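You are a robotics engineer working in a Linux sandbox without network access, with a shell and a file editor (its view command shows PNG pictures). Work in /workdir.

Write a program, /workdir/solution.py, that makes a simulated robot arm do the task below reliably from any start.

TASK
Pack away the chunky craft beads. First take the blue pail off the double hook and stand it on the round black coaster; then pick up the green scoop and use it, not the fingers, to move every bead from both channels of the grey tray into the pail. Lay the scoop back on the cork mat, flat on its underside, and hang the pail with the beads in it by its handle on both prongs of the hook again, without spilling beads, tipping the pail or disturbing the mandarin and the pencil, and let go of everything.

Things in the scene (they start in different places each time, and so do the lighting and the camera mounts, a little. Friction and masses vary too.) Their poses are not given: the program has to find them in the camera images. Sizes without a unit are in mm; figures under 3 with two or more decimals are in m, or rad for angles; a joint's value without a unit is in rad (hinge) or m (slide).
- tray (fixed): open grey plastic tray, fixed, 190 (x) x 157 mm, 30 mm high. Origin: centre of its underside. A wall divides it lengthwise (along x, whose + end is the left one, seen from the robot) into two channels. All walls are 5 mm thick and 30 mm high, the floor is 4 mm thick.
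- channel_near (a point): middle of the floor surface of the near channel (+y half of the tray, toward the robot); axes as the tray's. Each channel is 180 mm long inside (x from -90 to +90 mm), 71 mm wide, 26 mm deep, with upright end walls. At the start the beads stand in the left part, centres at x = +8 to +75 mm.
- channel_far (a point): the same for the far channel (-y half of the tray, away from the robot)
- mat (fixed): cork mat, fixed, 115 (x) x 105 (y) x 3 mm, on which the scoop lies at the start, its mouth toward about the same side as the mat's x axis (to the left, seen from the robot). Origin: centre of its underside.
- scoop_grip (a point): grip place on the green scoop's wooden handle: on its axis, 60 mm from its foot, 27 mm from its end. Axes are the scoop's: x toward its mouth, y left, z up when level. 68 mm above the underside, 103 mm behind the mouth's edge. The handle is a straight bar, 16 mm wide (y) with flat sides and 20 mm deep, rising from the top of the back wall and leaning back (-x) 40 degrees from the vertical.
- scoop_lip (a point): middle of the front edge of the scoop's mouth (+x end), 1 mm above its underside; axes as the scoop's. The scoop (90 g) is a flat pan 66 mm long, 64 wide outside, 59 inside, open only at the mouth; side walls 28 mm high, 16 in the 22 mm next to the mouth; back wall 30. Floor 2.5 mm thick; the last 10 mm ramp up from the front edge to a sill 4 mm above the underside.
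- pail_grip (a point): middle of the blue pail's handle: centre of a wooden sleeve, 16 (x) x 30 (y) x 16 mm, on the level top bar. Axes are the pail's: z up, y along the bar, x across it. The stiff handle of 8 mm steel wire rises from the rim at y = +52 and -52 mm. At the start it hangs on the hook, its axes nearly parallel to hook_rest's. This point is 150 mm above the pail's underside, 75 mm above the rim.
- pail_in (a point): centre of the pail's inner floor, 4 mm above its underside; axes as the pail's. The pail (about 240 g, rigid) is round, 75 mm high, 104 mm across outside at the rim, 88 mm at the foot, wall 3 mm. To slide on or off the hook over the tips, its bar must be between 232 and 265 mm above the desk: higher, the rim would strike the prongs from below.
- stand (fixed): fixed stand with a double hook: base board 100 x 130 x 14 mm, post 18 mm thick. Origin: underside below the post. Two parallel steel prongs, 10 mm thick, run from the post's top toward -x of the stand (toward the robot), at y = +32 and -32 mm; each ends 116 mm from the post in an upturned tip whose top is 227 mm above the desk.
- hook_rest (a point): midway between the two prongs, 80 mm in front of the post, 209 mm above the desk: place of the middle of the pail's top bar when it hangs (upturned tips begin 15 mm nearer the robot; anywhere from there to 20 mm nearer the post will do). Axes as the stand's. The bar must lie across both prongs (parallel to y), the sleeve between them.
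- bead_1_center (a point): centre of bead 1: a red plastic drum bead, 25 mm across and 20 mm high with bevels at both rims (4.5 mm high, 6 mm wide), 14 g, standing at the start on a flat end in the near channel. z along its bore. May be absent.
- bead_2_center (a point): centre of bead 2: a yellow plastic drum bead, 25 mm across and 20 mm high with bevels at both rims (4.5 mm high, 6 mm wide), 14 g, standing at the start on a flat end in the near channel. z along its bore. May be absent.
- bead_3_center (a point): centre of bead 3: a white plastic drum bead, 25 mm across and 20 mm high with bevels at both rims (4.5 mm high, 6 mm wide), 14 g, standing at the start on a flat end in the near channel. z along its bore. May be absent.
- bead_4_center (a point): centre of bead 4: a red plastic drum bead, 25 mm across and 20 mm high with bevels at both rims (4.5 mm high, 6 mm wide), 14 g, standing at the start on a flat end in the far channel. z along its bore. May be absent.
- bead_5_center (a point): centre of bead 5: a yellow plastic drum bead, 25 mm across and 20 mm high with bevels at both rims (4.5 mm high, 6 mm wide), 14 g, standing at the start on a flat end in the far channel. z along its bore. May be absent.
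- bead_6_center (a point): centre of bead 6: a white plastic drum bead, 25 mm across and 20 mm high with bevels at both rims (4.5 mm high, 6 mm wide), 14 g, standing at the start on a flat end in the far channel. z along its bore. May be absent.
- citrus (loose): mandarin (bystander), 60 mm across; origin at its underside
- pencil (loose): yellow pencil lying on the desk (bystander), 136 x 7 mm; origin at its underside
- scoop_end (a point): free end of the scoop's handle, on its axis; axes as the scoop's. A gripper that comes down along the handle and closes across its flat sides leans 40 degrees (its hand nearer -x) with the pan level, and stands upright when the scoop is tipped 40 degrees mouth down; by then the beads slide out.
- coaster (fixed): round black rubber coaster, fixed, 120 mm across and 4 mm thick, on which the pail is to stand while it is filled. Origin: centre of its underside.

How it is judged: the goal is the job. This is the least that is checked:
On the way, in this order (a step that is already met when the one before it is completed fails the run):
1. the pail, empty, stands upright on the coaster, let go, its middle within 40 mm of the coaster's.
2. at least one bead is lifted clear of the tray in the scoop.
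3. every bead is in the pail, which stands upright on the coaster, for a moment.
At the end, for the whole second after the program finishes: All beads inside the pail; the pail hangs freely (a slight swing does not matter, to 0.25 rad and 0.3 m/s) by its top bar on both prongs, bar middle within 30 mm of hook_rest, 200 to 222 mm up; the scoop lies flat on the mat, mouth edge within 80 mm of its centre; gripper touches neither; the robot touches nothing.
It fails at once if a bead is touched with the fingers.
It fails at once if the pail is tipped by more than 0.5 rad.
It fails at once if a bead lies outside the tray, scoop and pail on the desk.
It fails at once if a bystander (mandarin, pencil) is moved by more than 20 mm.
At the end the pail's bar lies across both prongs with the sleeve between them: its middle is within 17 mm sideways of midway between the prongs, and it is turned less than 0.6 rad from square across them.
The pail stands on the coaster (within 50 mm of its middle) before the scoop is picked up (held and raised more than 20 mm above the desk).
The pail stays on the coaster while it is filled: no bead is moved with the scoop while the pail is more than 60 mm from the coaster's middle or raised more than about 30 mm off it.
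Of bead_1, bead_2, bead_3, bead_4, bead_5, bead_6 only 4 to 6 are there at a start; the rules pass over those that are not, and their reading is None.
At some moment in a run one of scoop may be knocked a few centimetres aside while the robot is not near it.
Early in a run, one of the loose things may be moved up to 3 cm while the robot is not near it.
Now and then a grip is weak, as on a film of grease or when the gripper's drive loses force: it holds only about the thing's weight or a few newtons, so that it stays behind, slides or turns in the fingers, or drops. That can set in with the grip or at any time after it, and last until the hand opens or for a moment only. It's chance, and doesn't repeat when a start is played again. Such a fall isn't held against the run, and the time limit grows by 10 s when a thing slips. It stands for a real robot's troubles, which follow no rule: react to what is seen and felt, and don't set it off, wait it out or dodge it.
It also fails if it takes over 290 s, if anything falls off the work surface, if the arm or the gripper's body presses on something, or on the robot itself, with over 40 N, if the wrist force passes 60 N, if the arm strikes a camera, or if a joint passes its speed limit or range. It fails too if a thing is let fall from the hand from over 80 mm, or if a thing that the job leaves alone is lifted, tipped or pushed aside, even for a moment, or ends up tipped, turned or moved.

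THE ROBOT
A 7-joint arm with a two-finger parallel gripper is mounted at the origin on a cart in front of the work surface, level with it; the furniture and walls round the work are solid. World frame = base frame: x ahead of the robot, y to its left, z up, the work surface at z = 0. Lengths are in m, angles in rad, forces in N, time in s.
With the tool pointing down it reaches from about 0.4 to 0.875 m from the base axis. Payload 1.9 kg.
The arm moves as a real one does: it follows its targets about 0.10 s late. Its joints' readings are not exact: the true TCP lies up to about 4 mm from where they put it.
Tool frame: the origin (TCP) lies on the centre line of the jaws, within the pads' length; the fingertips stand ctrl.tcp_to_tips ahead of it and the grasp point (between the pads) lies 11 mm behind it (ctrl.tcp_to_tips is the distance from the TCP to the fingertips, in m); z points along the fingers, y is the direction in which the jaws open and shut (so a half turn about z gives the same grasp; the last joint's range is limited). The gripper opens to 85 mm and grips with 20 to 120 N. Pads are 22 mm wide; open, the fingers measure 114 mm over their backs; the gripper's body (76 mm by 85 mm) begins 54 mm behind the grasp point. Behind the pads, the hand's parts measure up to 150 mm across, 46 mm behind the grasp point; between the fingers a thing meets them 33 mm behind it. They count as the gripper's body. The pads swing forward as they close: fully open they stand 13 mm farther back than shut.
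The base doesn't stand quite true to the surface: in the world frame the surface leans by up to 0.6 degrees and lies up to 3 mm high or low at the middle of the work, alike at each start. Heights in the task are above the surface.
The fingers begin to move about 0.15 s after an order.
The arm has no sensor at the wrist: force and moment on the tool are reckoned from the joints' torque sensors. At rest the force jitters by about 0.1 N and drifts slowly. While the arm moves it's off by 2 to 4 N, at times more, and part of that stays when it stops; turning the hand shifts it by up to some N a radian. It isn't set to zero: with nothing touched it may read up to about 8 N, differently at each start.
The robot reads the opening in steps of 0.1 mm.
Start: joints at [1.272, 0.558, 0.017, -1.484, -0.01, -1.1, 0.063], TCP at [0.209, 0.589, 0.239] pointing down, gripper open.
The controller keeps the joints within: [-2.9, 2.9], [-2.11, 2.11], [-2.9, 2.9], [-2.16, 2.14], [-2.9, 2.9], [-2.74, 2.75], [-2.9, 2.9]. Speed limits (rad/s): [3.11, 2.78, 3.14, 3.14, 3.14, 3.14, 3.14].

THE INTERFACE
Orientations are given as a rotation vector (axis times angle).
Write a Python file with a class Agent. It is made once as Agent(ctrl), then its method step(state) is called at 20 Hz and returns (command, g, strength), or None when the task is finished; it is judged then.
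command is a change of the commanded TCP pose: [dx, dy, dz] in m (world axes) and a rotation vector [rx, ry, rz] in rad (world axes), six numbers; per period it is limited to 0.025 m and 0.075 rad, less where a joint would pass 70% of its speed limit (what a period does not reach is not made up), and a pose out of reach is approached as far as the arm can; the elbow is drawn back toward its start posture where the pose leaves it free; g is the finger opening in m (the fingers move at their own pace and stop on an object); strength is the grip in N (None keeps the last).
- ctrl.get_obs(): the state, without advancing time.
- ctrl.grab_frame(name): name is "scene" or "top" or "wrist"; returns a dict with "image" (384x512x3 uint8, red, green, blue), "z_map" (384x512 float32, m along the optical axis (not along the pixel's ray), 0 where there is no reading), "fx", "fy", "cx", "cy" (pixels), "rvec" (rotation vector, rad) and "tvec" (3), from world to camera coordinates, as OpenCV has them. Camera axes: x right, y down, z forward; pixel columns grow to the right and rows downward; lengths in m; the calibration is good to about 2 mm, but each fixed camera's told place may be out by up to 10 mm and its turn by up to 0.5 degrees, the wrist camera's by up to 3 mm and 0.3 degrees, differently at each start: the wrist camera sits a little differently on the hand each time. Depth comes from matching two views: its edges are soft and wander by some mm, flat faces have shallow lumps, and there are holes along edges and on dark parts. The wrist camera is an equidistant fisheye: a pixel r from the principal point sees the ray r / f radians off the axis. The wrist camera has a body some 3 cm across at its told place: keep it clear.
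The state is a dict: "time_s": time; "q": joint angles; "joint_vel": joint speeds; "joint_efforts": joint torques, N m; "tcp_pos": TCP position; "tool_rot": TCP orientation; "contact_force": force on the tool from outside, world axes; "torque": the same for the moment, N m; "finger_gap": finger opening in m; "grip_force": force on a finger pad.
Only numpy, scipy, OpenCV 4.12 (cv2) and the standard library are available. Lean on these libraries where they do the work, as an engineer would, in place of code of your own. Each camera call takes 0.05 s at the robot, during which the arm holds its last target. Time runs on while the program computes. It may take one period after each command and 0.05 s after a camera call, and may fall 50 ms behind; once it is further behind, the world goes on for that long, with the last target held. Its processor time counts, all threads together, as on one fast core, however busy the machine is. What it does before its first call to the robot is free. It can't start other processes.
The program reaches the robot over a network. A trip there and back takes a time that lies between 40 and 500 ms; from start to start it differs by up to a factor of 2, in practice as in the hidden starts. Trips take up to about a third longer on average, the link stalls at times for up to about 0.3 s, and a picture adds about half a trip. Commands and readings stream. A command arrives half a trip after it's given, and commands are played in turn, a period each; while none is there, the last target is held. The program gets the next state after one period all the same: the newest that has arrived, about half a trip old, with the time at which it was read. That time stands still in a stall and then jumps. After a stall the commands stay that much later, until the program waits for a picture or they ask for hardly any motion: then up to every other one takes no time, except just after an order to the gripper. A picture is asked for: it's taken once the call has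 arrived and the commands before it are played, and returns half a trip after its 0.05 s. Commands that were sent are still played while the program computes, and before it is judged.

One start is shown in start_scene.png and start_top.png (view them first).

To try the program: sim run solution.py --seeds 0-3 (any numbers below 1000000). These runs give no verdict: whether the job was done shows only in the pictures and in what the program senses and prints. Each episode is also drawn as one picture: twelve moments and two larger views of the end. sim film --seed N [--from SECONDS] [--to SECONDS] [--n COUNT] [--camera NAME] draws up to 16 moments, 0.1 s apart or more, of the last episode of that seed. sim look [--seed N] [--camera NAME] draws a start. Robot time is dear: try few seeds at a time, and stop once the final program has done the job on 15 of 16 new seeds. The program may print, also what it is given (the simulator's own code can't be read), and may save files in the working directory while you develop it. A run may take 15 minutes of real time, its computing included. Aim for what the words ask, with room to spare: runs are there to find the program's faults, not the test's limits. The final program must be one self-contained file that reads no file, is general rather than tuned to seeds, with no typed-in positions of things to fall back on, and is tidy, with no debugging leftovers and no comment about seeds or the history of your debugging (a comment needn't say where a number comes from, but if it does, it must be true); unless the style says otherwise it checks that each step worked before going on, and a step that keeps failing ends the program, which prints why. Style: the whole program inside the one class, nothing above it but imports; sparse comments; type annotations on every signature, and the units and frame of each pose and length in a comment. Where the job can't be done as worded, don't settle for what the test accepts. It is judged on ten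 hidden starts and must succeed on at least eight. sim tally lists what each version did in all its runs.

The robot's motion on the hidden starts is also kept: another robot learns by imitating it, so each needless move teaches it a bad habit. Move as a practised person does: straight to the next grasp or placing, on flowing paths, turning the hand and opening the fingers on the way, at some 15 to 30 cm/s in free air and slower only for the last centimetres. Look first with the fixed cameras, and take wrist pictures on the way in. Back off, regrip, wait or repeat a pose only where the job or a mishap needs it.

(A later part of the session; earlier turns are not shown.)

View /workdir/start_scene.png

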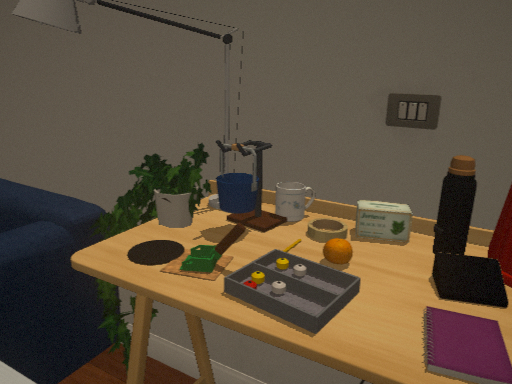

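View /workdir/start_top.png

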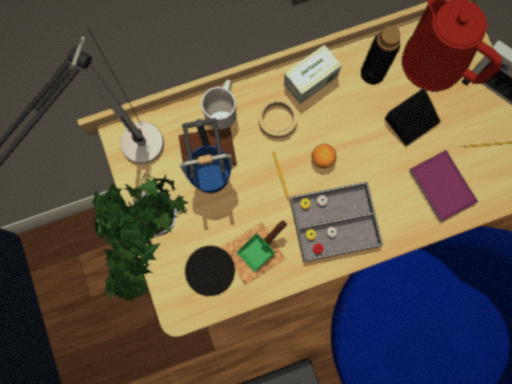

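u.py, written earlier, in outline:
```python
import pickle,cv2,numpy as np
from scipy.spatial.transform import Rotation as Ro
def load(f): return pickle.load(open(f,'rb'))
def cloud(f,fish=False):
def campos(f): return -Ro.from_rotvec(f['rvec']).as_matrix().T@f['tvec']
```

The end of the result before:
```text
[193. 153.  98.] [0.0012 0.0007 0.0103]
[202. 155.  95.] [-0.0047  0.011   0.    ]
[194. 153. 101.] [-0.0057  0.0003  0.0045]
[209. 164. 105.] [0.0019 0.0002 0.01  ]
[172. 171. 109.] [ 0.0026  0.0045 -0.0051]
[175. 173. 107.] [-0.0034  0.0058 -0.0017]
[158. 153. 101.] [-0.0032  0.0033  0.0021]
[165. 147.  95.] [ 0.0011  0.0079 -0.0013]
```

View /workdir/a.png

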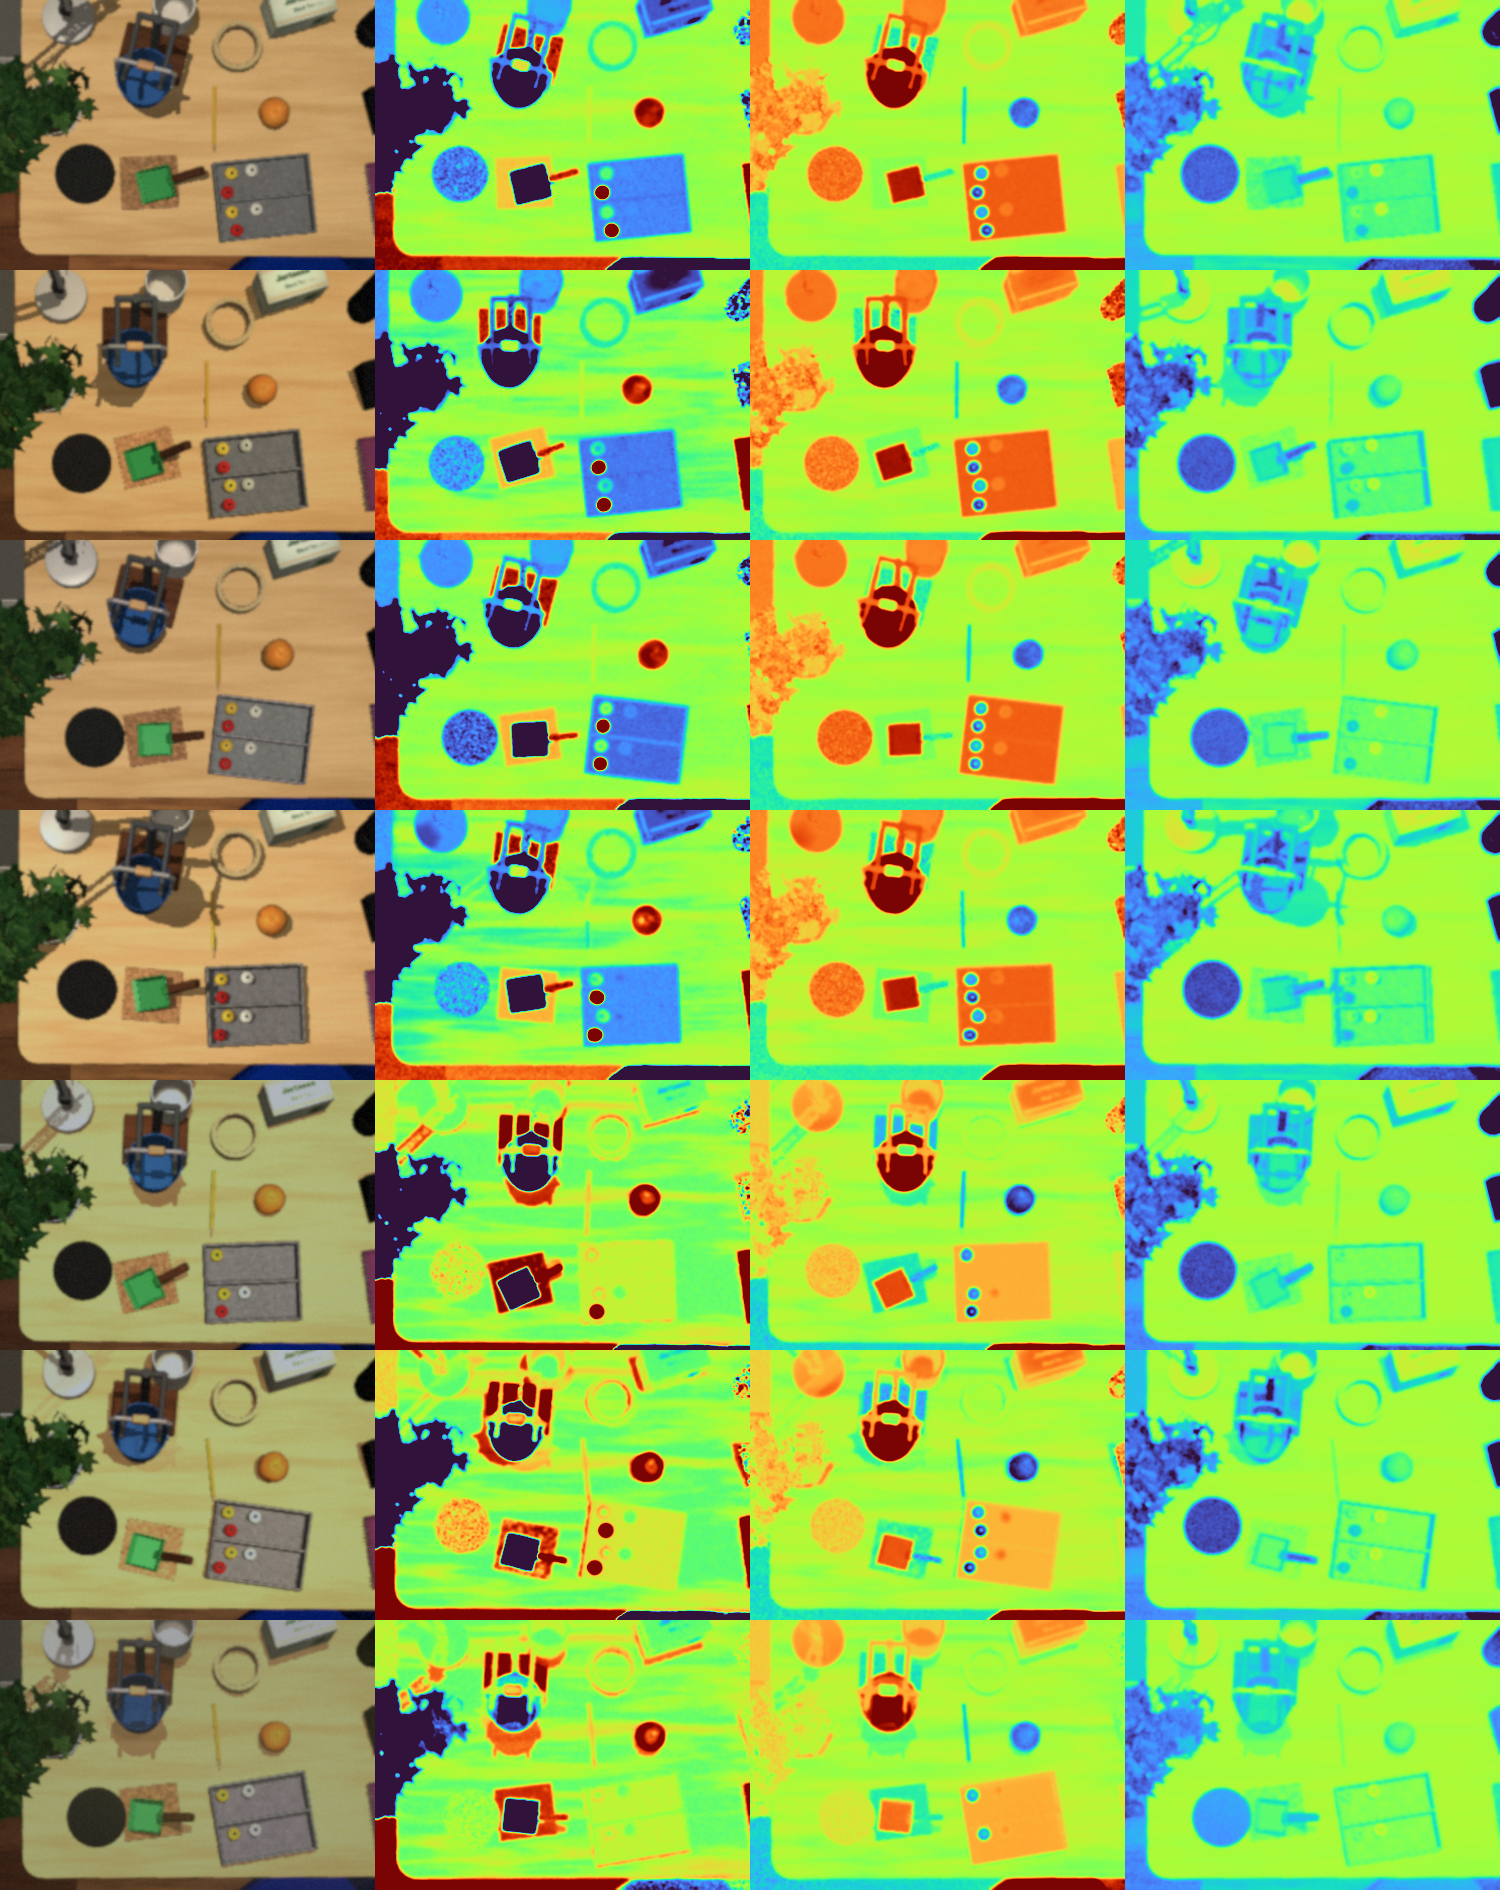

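```bash
cd /workdir; python3 -c "
from u import *
for k in range(8):
  d=load(f'data/start{k}.pkl');P,ok=cloud(d['scene']);Q=P[ok&(P[...,2]>.3)&(P[...,0]<.7)&(P[...,0]>.3)&(P[...,1]<.6)]
  print(np.percentile(Q,[1,50,99],axis=0).ravel())
  P,ok=cloud(d['top']);Q=P[ok&(P[...,2]>.05)&(P[...,2]<.3)&(P[...,0]<.8)&(P[...,0]>.3)&(P[...,1]>0.02)&(P[...,1]<.3)];print('  plant',np.percentile(Q,[.2,50,99.8],axis=0).ravel())
"
cat > tour.py <<'E'
import numpy as np, pickle, time
from scipy.spatial.transform import Rotation as Ro, Slerp
class Agent:
    def __init__(s, ctrl):
        s.c=ctrl; s.st=ctrl.get_obs(); s.p=s.st['tcp_pos'].copy(); s.R=Ro.from_rotvec(s.st['tool_rot']); s.g=.05; s.log=[]; s.fr={}
        s.gen=s.run()
    def step(s,st):
        s.st=st; s.log.append((dict(st),s.p.copy(),s.R.as_rotvec()))
        return next(s.gen,None)
    def tool(s,yaw,lean=0):
        return Ro.from_euler('z',yaw)*Ro.from_euler('y',-lean)*Ro.from_euler('x',np.pi)
    def move(s,*wps):
        P=[s.p];Rs=[s.R];T=[0]
        for p,R,v in wps:
            p=np.array(p);T.append(T[-1]+max(np.linalg.norm(p-P[-1])/v,(R*Rs[-1].inv()).magnitude()/1.0,.01));P.append(p);Rs.append(R)
        t=np.clip(np.arange(-8,int(T[-1]/.05)+11)*.05,0,T[-1])
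        Q=Slerp(T,Ro.concatenate(Rs))(t).as_quat()
        for i in range(1,len(Q)):
            if Q[i]@Q[i-1]<0:Q[i]*=-1
        X=np.c_[np.stack([np.interp(t,T,np.array(P)[:,i]) for i in range(3)],1),Q]
        w=np.hanning(11)[1:-1];w/=w.sum()
        X=np.stack([np.convolve(x,w,'valid') for x in X.T],1)[1:]
        for x in X:
            R=Ro.from_quat(x[3:]);c=np.r_[x[:3]-s.p,(R*s.R.inv()).as_rotvec()];s.p=x[:3];s.R=R
            yield c,s.g,None
    def wait(s,n):
        for _ in range(n): yield np.zeros(6),s.g,None
    def snap(s,n):
        t=s.st['time_s'];s.fr[n]=s.c.grab_frame('wrist');s.fr[n]['cmd']=(s.p.copy(),s.R.as_rotvec());o=s.c.get_obs();s.fr[n]['obs']=o
        print(n,t,o['time_s'],o['tcp_pos']-s.p,o['q'].round(2),o['contact_force'].round(1))
        yield from s.wait(10)
        s.fr[n+'b']=s.c.grab_frame('wrist');o=s.c.get_obs();s.fr[n+'b']['obs']=o
        print(n,o['time_s'],o['tcp_pos']-s.p)
    def run(s):
        s.fr['top']=s.c.grab_frame('top')
        D=s.tool(np.pi/2);L=s.tool(np.pi/2+.15,.698)
        yield from s.move(([.45,.17,.29],s.tool(1.45),.28),([.70,-.065,.29],D,.28))
        yield from s.snap('pail')
        s.fr['top1']=s.c.grab_frame('top');s.fr['scene1']=s.c.grab_frame('scene')
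        yield from s.move(([.55,-.05,.27],s.tool(.8),.25),([.55,.03,.22],s.tool(0),.25))
        yield from s.snap('coaster')
        yield from s.move(([.55,-.23,.15],L,.25))
        yield from s.snap('scoop')
        yield from s.move(([.53,-.42,.15],L,.25))
        yield from s.snap('tray')
        s.fr['top2']=s.c.grab_frame('top');s.fr['scene2']=s.c.grab_frame('scene')
        yield from s.move(([.46,-.43,.12],L,.25))
        yield from s.snap('tray2')
        pickle.dump((s.fr,s.log),open('data/tour.pkl','wb'))
E
sim run tour.py --seeds 0; python3 -c "
from u import *
fr,log=load('data/tour.pkl')
g=lambda n:fr[n]['image'][...,::-1]
def z(n):
  P,ok=cloud(fr[n],True);c=cv2.applyColorMap(np.clip((P[...,2]+.01)/(.25 if n[0]=='p' else .06)*255,0,255).astype('u1'),cv2.COLORMAP_TURBO);c[~ok]=0;return c
cv2.imwrite('a.png',np.vstack([np.hstack([g(n),g(n+'b'),z(n+'b')]) for n in ('pail','coaster','scoop','tray')]+[np.hstack([g('top1'),g('scene1'),g('top2')])]))
"
```

View /workdir/a.png

```text
[0.5422 0.325  0.4865 0.5878 0.3573 0.5285 0.6819 0.4766 0.5659]
  plant [0.5487 0.0215 0.0504 0.6522 0.1134 0.1457 0.7603 0.1963 0.1997]
[0.5154 0.3232 0.4771 0.5589 0.3411 0.512  0.6783 0.4418 0.5461]
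  plant [0.5391 0.0301 0.0505 0.6432 0.1241 0.1329 0.748  0.2094 0.1856]
[0.5961 0.3916 0.4771 0.6343 0.406  0.5152 0.6964 0.491  0.5549]
  plant [0.5526 0.0212 0.0504 0.6502 0.1054 0.139  0.7561 0.1872 0.1827]
[0.5788 0.381  0.4849 0.6162 0.3966 0.5182 0.69   0.4803 0.5502]
  plant [0.5535 0.021  0.0504 0.6537 0.1148 0.1486 0.7671 0.2044 0.1956]
[0.4968 0.3253 0.4801 0.548  0.3382 0.5035 0.6323 0.481  0.5195]
  plant [0.5455 0.0207 0.0506 0.6388 0.115  0.1319 0.7453 0.1952 0.1738]
[0.5171 0.3372 0.477  0.5625 0.3592 0.5235 0.6575 0.4788 0.5716]
  plant [0.5406 0.0215 0.0507 0.6462 0.1103 0.133  0.7487 0.1885 0.1774]
[0.5444 0.3435 0.49   0.5883 0.3794 0.53   0.6853 0.4774 0.5698]
  plant [0.5523 0.0214 0.0505 0.6483 0.1088 0.1377 0.7484 0.1912 0.1836]
[0.579  0.3709 0.4803 0.6267 0.3936 0.5304 0.6952 0.4692 0.5934]
  plant [0.5493 0.0212 0.0506 0.6488 0.1122 0.1352 0.7543 0.194  0.185 ]
seed 0: ran (17.3 s)
  peaks (forces smoothed over 0.04 s; joint_speed as a share of its limit): {'wrist_N': 1.38, 'joint_speed': 0.49}
  printed:
    pail 3.625 3.9083 [-0.00096249  0.00106933  0.00251246] [-0.04  0.67 -0.   -1.14  0.01 -1.33 -1.62] [-2.   1.7 -4.7]
    pail 4.65 [0.00131498 0.00025138 0.00065411]
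    coaster 7.1583 7.4083 [-0.00014811 -0.00115865  0.00315062] [ 0.32  0.53 -0.3  -1.65  0.18 -0.99 -0.04] [ 7.2 -3.8 -3.5]
    coaster 8.15 [-8.18940024e-06  6.83807782e-04 -5.01559548e-05]
    scoop 10.45 10.7333 [-0.0005675   0.00037957  0.00219133] [-0.83  0.84  0.42 -1.34  0.24 -1.45 -2.27] [-2.1  2.1  1.2]
    scoop 11.475 [-0.00010543 -0.00010261  0.00071113]
    tray 12.725 12.9667 [ 0.00083834  0.00209355 -0.00063284] [-0.95  1.07  0.43 -0.84  0.11 -1.8  -2.36] [-0.3  2.3  0.9]
    tray 13.7083 [6.96648932e-04 8.31943336e-05 1.12376262e-03]
    tray2 14.975 15.1917 [ 0.00032227 -0.00069846  0.00193734] [-1.03  1.02  0.36 -1.04  0.11 -1.69 -2.48] [-2.1  0.3  2.3]
    tray2 15.925 [-0.00080349 -0.00076799  0.00153861]
seed 0 drawn, picture: /workdir/pics/film_9_0.png
1 run
```

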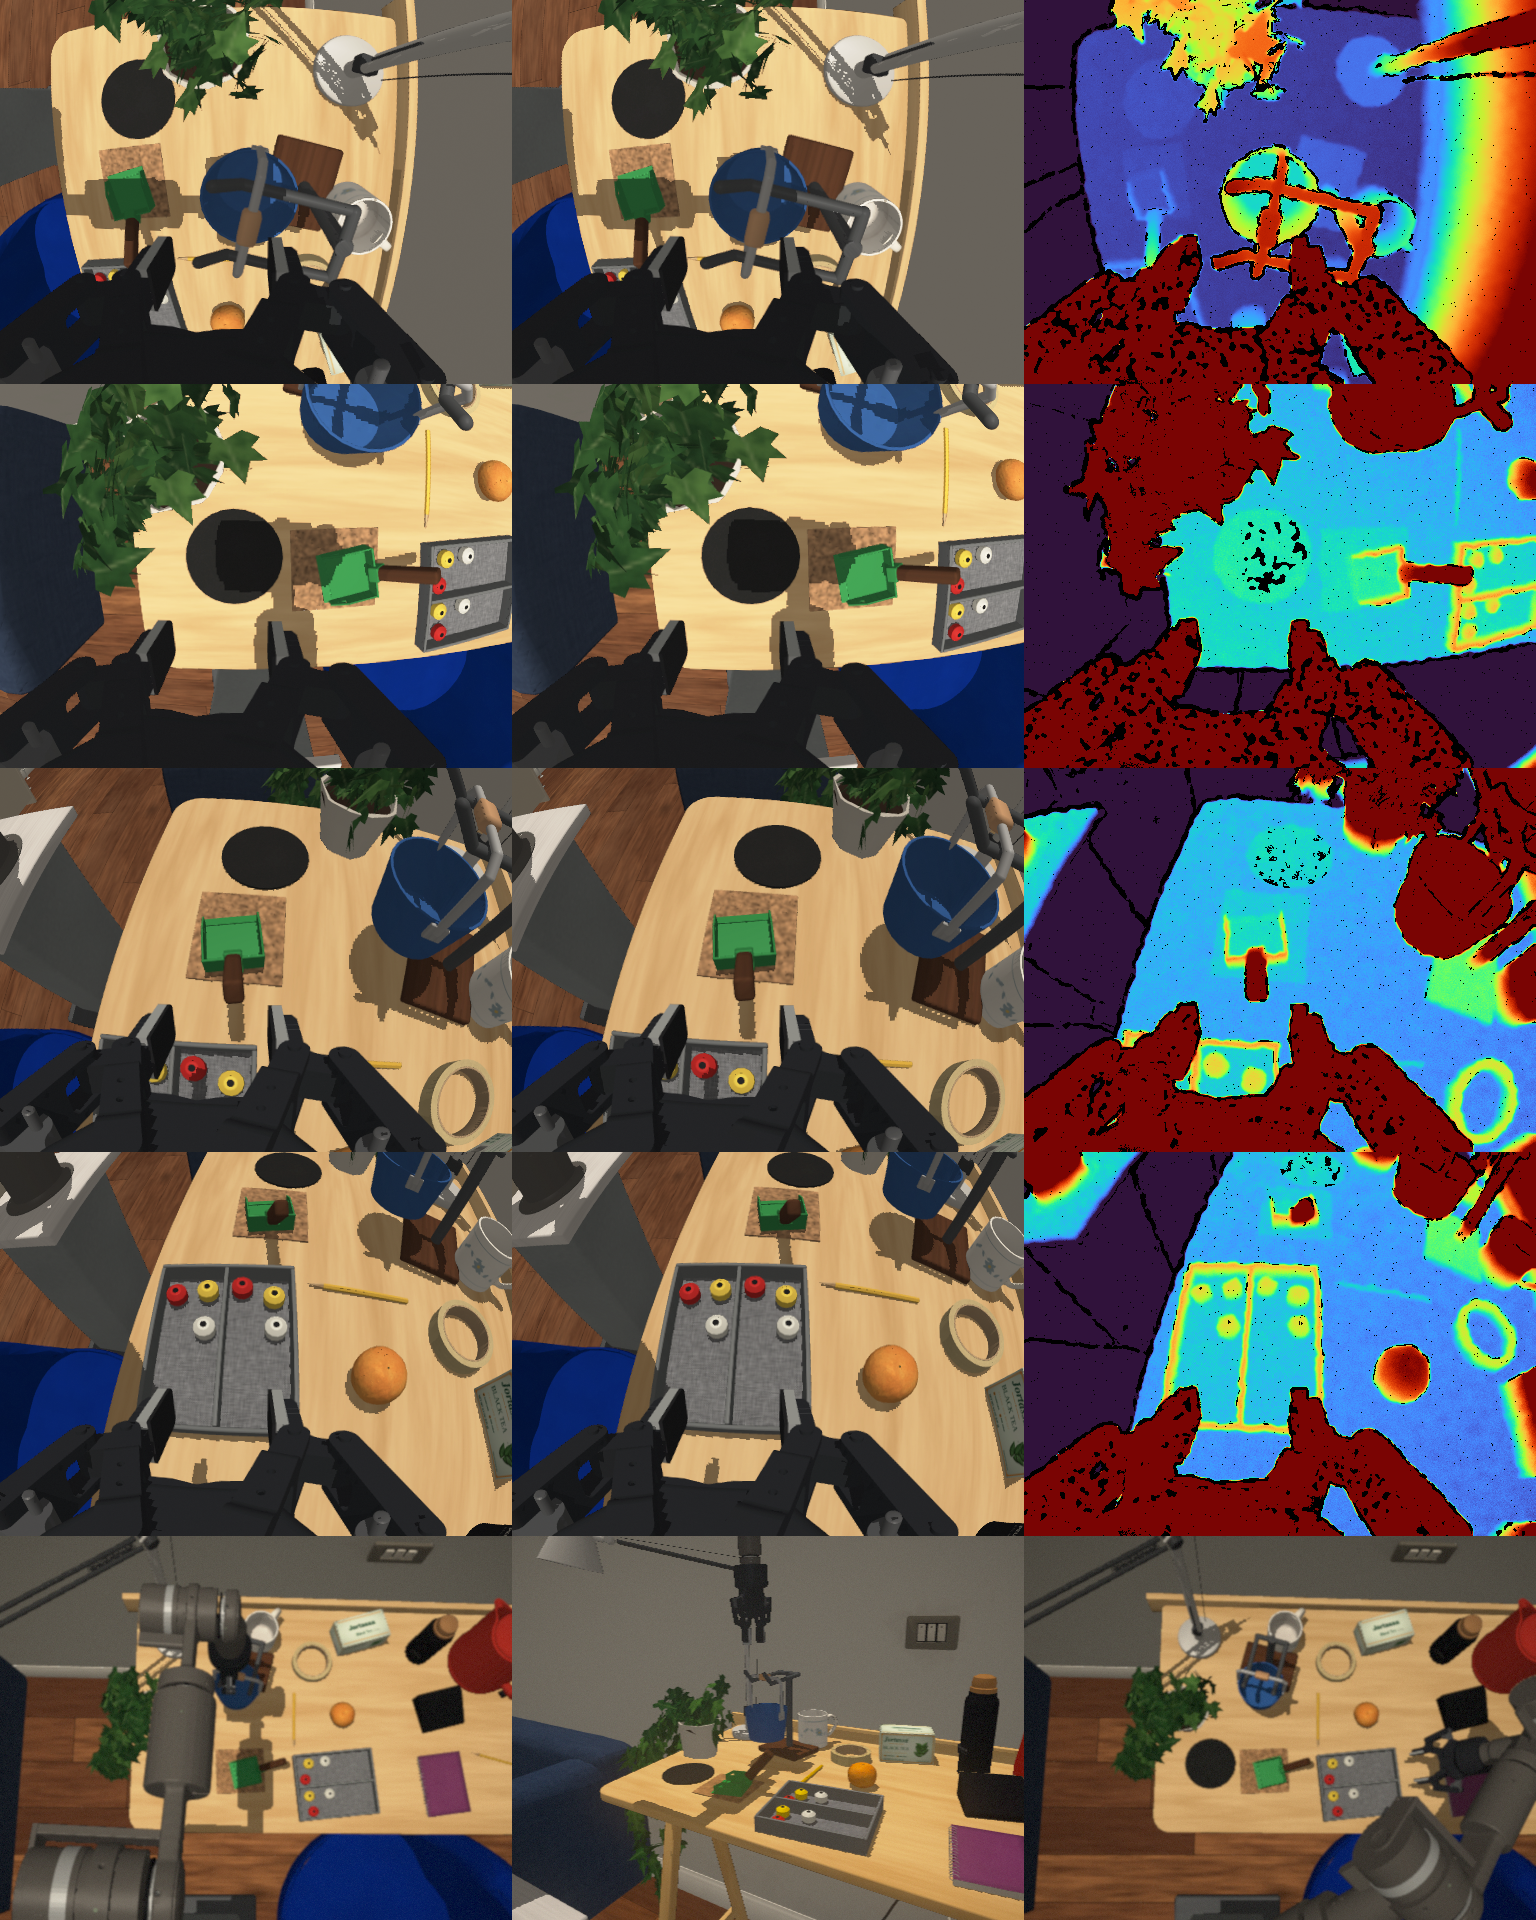

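```bash
cd /workdir; cat >> u.py <<'E'
def plot(series,t,name,h=220,w=1500):
    out=[]
    for lab,Y in series:
        Y=np.asarray(Y,float).reshape(len(t),-1);im=np.full((h,w,3),255,np.uint8);lo,hi=Y.min(),Y.max()+1e-9
        X=(np.asarray(t)-t[0])/(t[-1]-t[0])*(w-70)+60
        st=1 if t[-1]-t[0]<30 else 5
        for s in np.arange(np.ceil(t[0]/st)*st,t[-1],st):
            x=int((s-t[0])/(t[-1]-t[0])*(w-70)+60);cv2.line(im,(x,0),(x,h),(225,225,225));cv2.putText(im,f'{s:.0f}',(x,h-3),0,.4,0)
        for v in np.linspace(lo,hi,5):
            y=int(h-12-(v-lo)/(hi-lo)*(h-24));cv2.line(im,(60,y),(w,y),(225,225,225));cv2.putText(im,f'{v:.3g}',(0,y+4),0,.4,0)
        for y,c in zip(Y.T,[(0,0,220),(0,160,0),(220,0,0),(0,0,0)]):
            cv2.polylines(im,[np.c_[X,h-12-(y-lo)/(hi-lo)*(h-24)].astype('i4')],False,c,1,cv2.LINE_AA)
        cv2.putText(im,lab,(70,14),0,.5,0);out.append(im)
    cv2.imwrite(name,np.vstack(out))
E
python3 -c "
from u import *
fr,log=load('data/tour.pkl')
t=[l[0]['time_s'] for l in log]
plot([('pos',[l[0]['tcp_pos'] for l in log]),('err',[np.clip((l[0]['tcp_pos']-l[1])*1e3,-8,8) for l in log]),('roterr',[np.clip((Ro.from_rotvec(l[0]['tool_rot'])*Ro.from_rotvec(l[2]).inv()).as_rotvec(),-.03,.03) for l in log]),('F',[l[0]['contact_force'] for l in log]),('M',[l[0]['torque'] for l in log])],t,'a.png')
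c=lambda n,x,y:cv2.resize(fr[n]['image'][y:y+200,x:x+220,::-1],None,fx=4,fy=4,interpolation=cv2.INTER_CUBIC)
cv2.imwrite('b.png',np.vstack([np.hstack([c('pailb',180,110),c('scoopb',130,80)]),np.hstack([c('coasterb',280,100),c('trayb',110,90)])]))
for n in fr:
  if 'obs' in fr[n]:
    o=fr[n]['obs'];R=Ro.from_rotvec(o['tool_rot']).as_matrix()
    P,ok=cloud(fr[n],True);im=fr[n]['image'].astype(float);m=ok&(abs(P[...,2])<.012)&(im[...,0]>1.4*im[...,2])&(P[...,0]>.38)
    A=np.c_[P[m][:,:2]-[.55,-.15],np.ones(m.sum())];pl=np.linalg.lstsq(A,P[m][:,2],rcond=None)[0]
    print(n,R.T@(campos(fr[n])-o['tcp_pos']),pl,np.std(A@pl-P[m][:,2]))
"
```

View /workdir/a.png

View /workdir/b.png

```text
pail [ 0.0704  0.0183 -0.1346] [-0.012   0.0027  0.0073] 0.0018121769051846297
pailb [ 0.0717  0.0187 -0.1354] [-0.012   0.0026  0.0073] 0.0018108430853385794
coaster [ 0.0718  0.0213 -0.1366] [-0.0102  0.0083  0.0058] 0.0015705221504400096
coasterb [ 0.0718  0.0188 -0.1338] [-0.0102  0.0087  0.0056] 0.0015274882026884453
scoop [ 0.0717  0.0186 -0.1335] [-0.0067  0.0051  0.0036] 0.0018642081458147039
scoopb [ 0.0716  0.0188 -0.1353] [-0.0067  0.005   0.0036] 0.0018653086087889442
tray [ 0.0716  0.019  -0.135 ] [-0.0063  0.0082  0.0032] 0.0019162924900912467
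trayb [ 0.0716  0.019  -0.1349] [-0.0065  0.0082  0.0032] 0.0019089916310096957
tray2 [ 0.0717  0.019  -0.1357] [-0.0067  0.0081  0.0031] 0.0018432014200736987
tray2b [ 0.0718  0.0191 -0.1353] [-0.0065  0.0082  0.0031] 0.0018306963515306845
```

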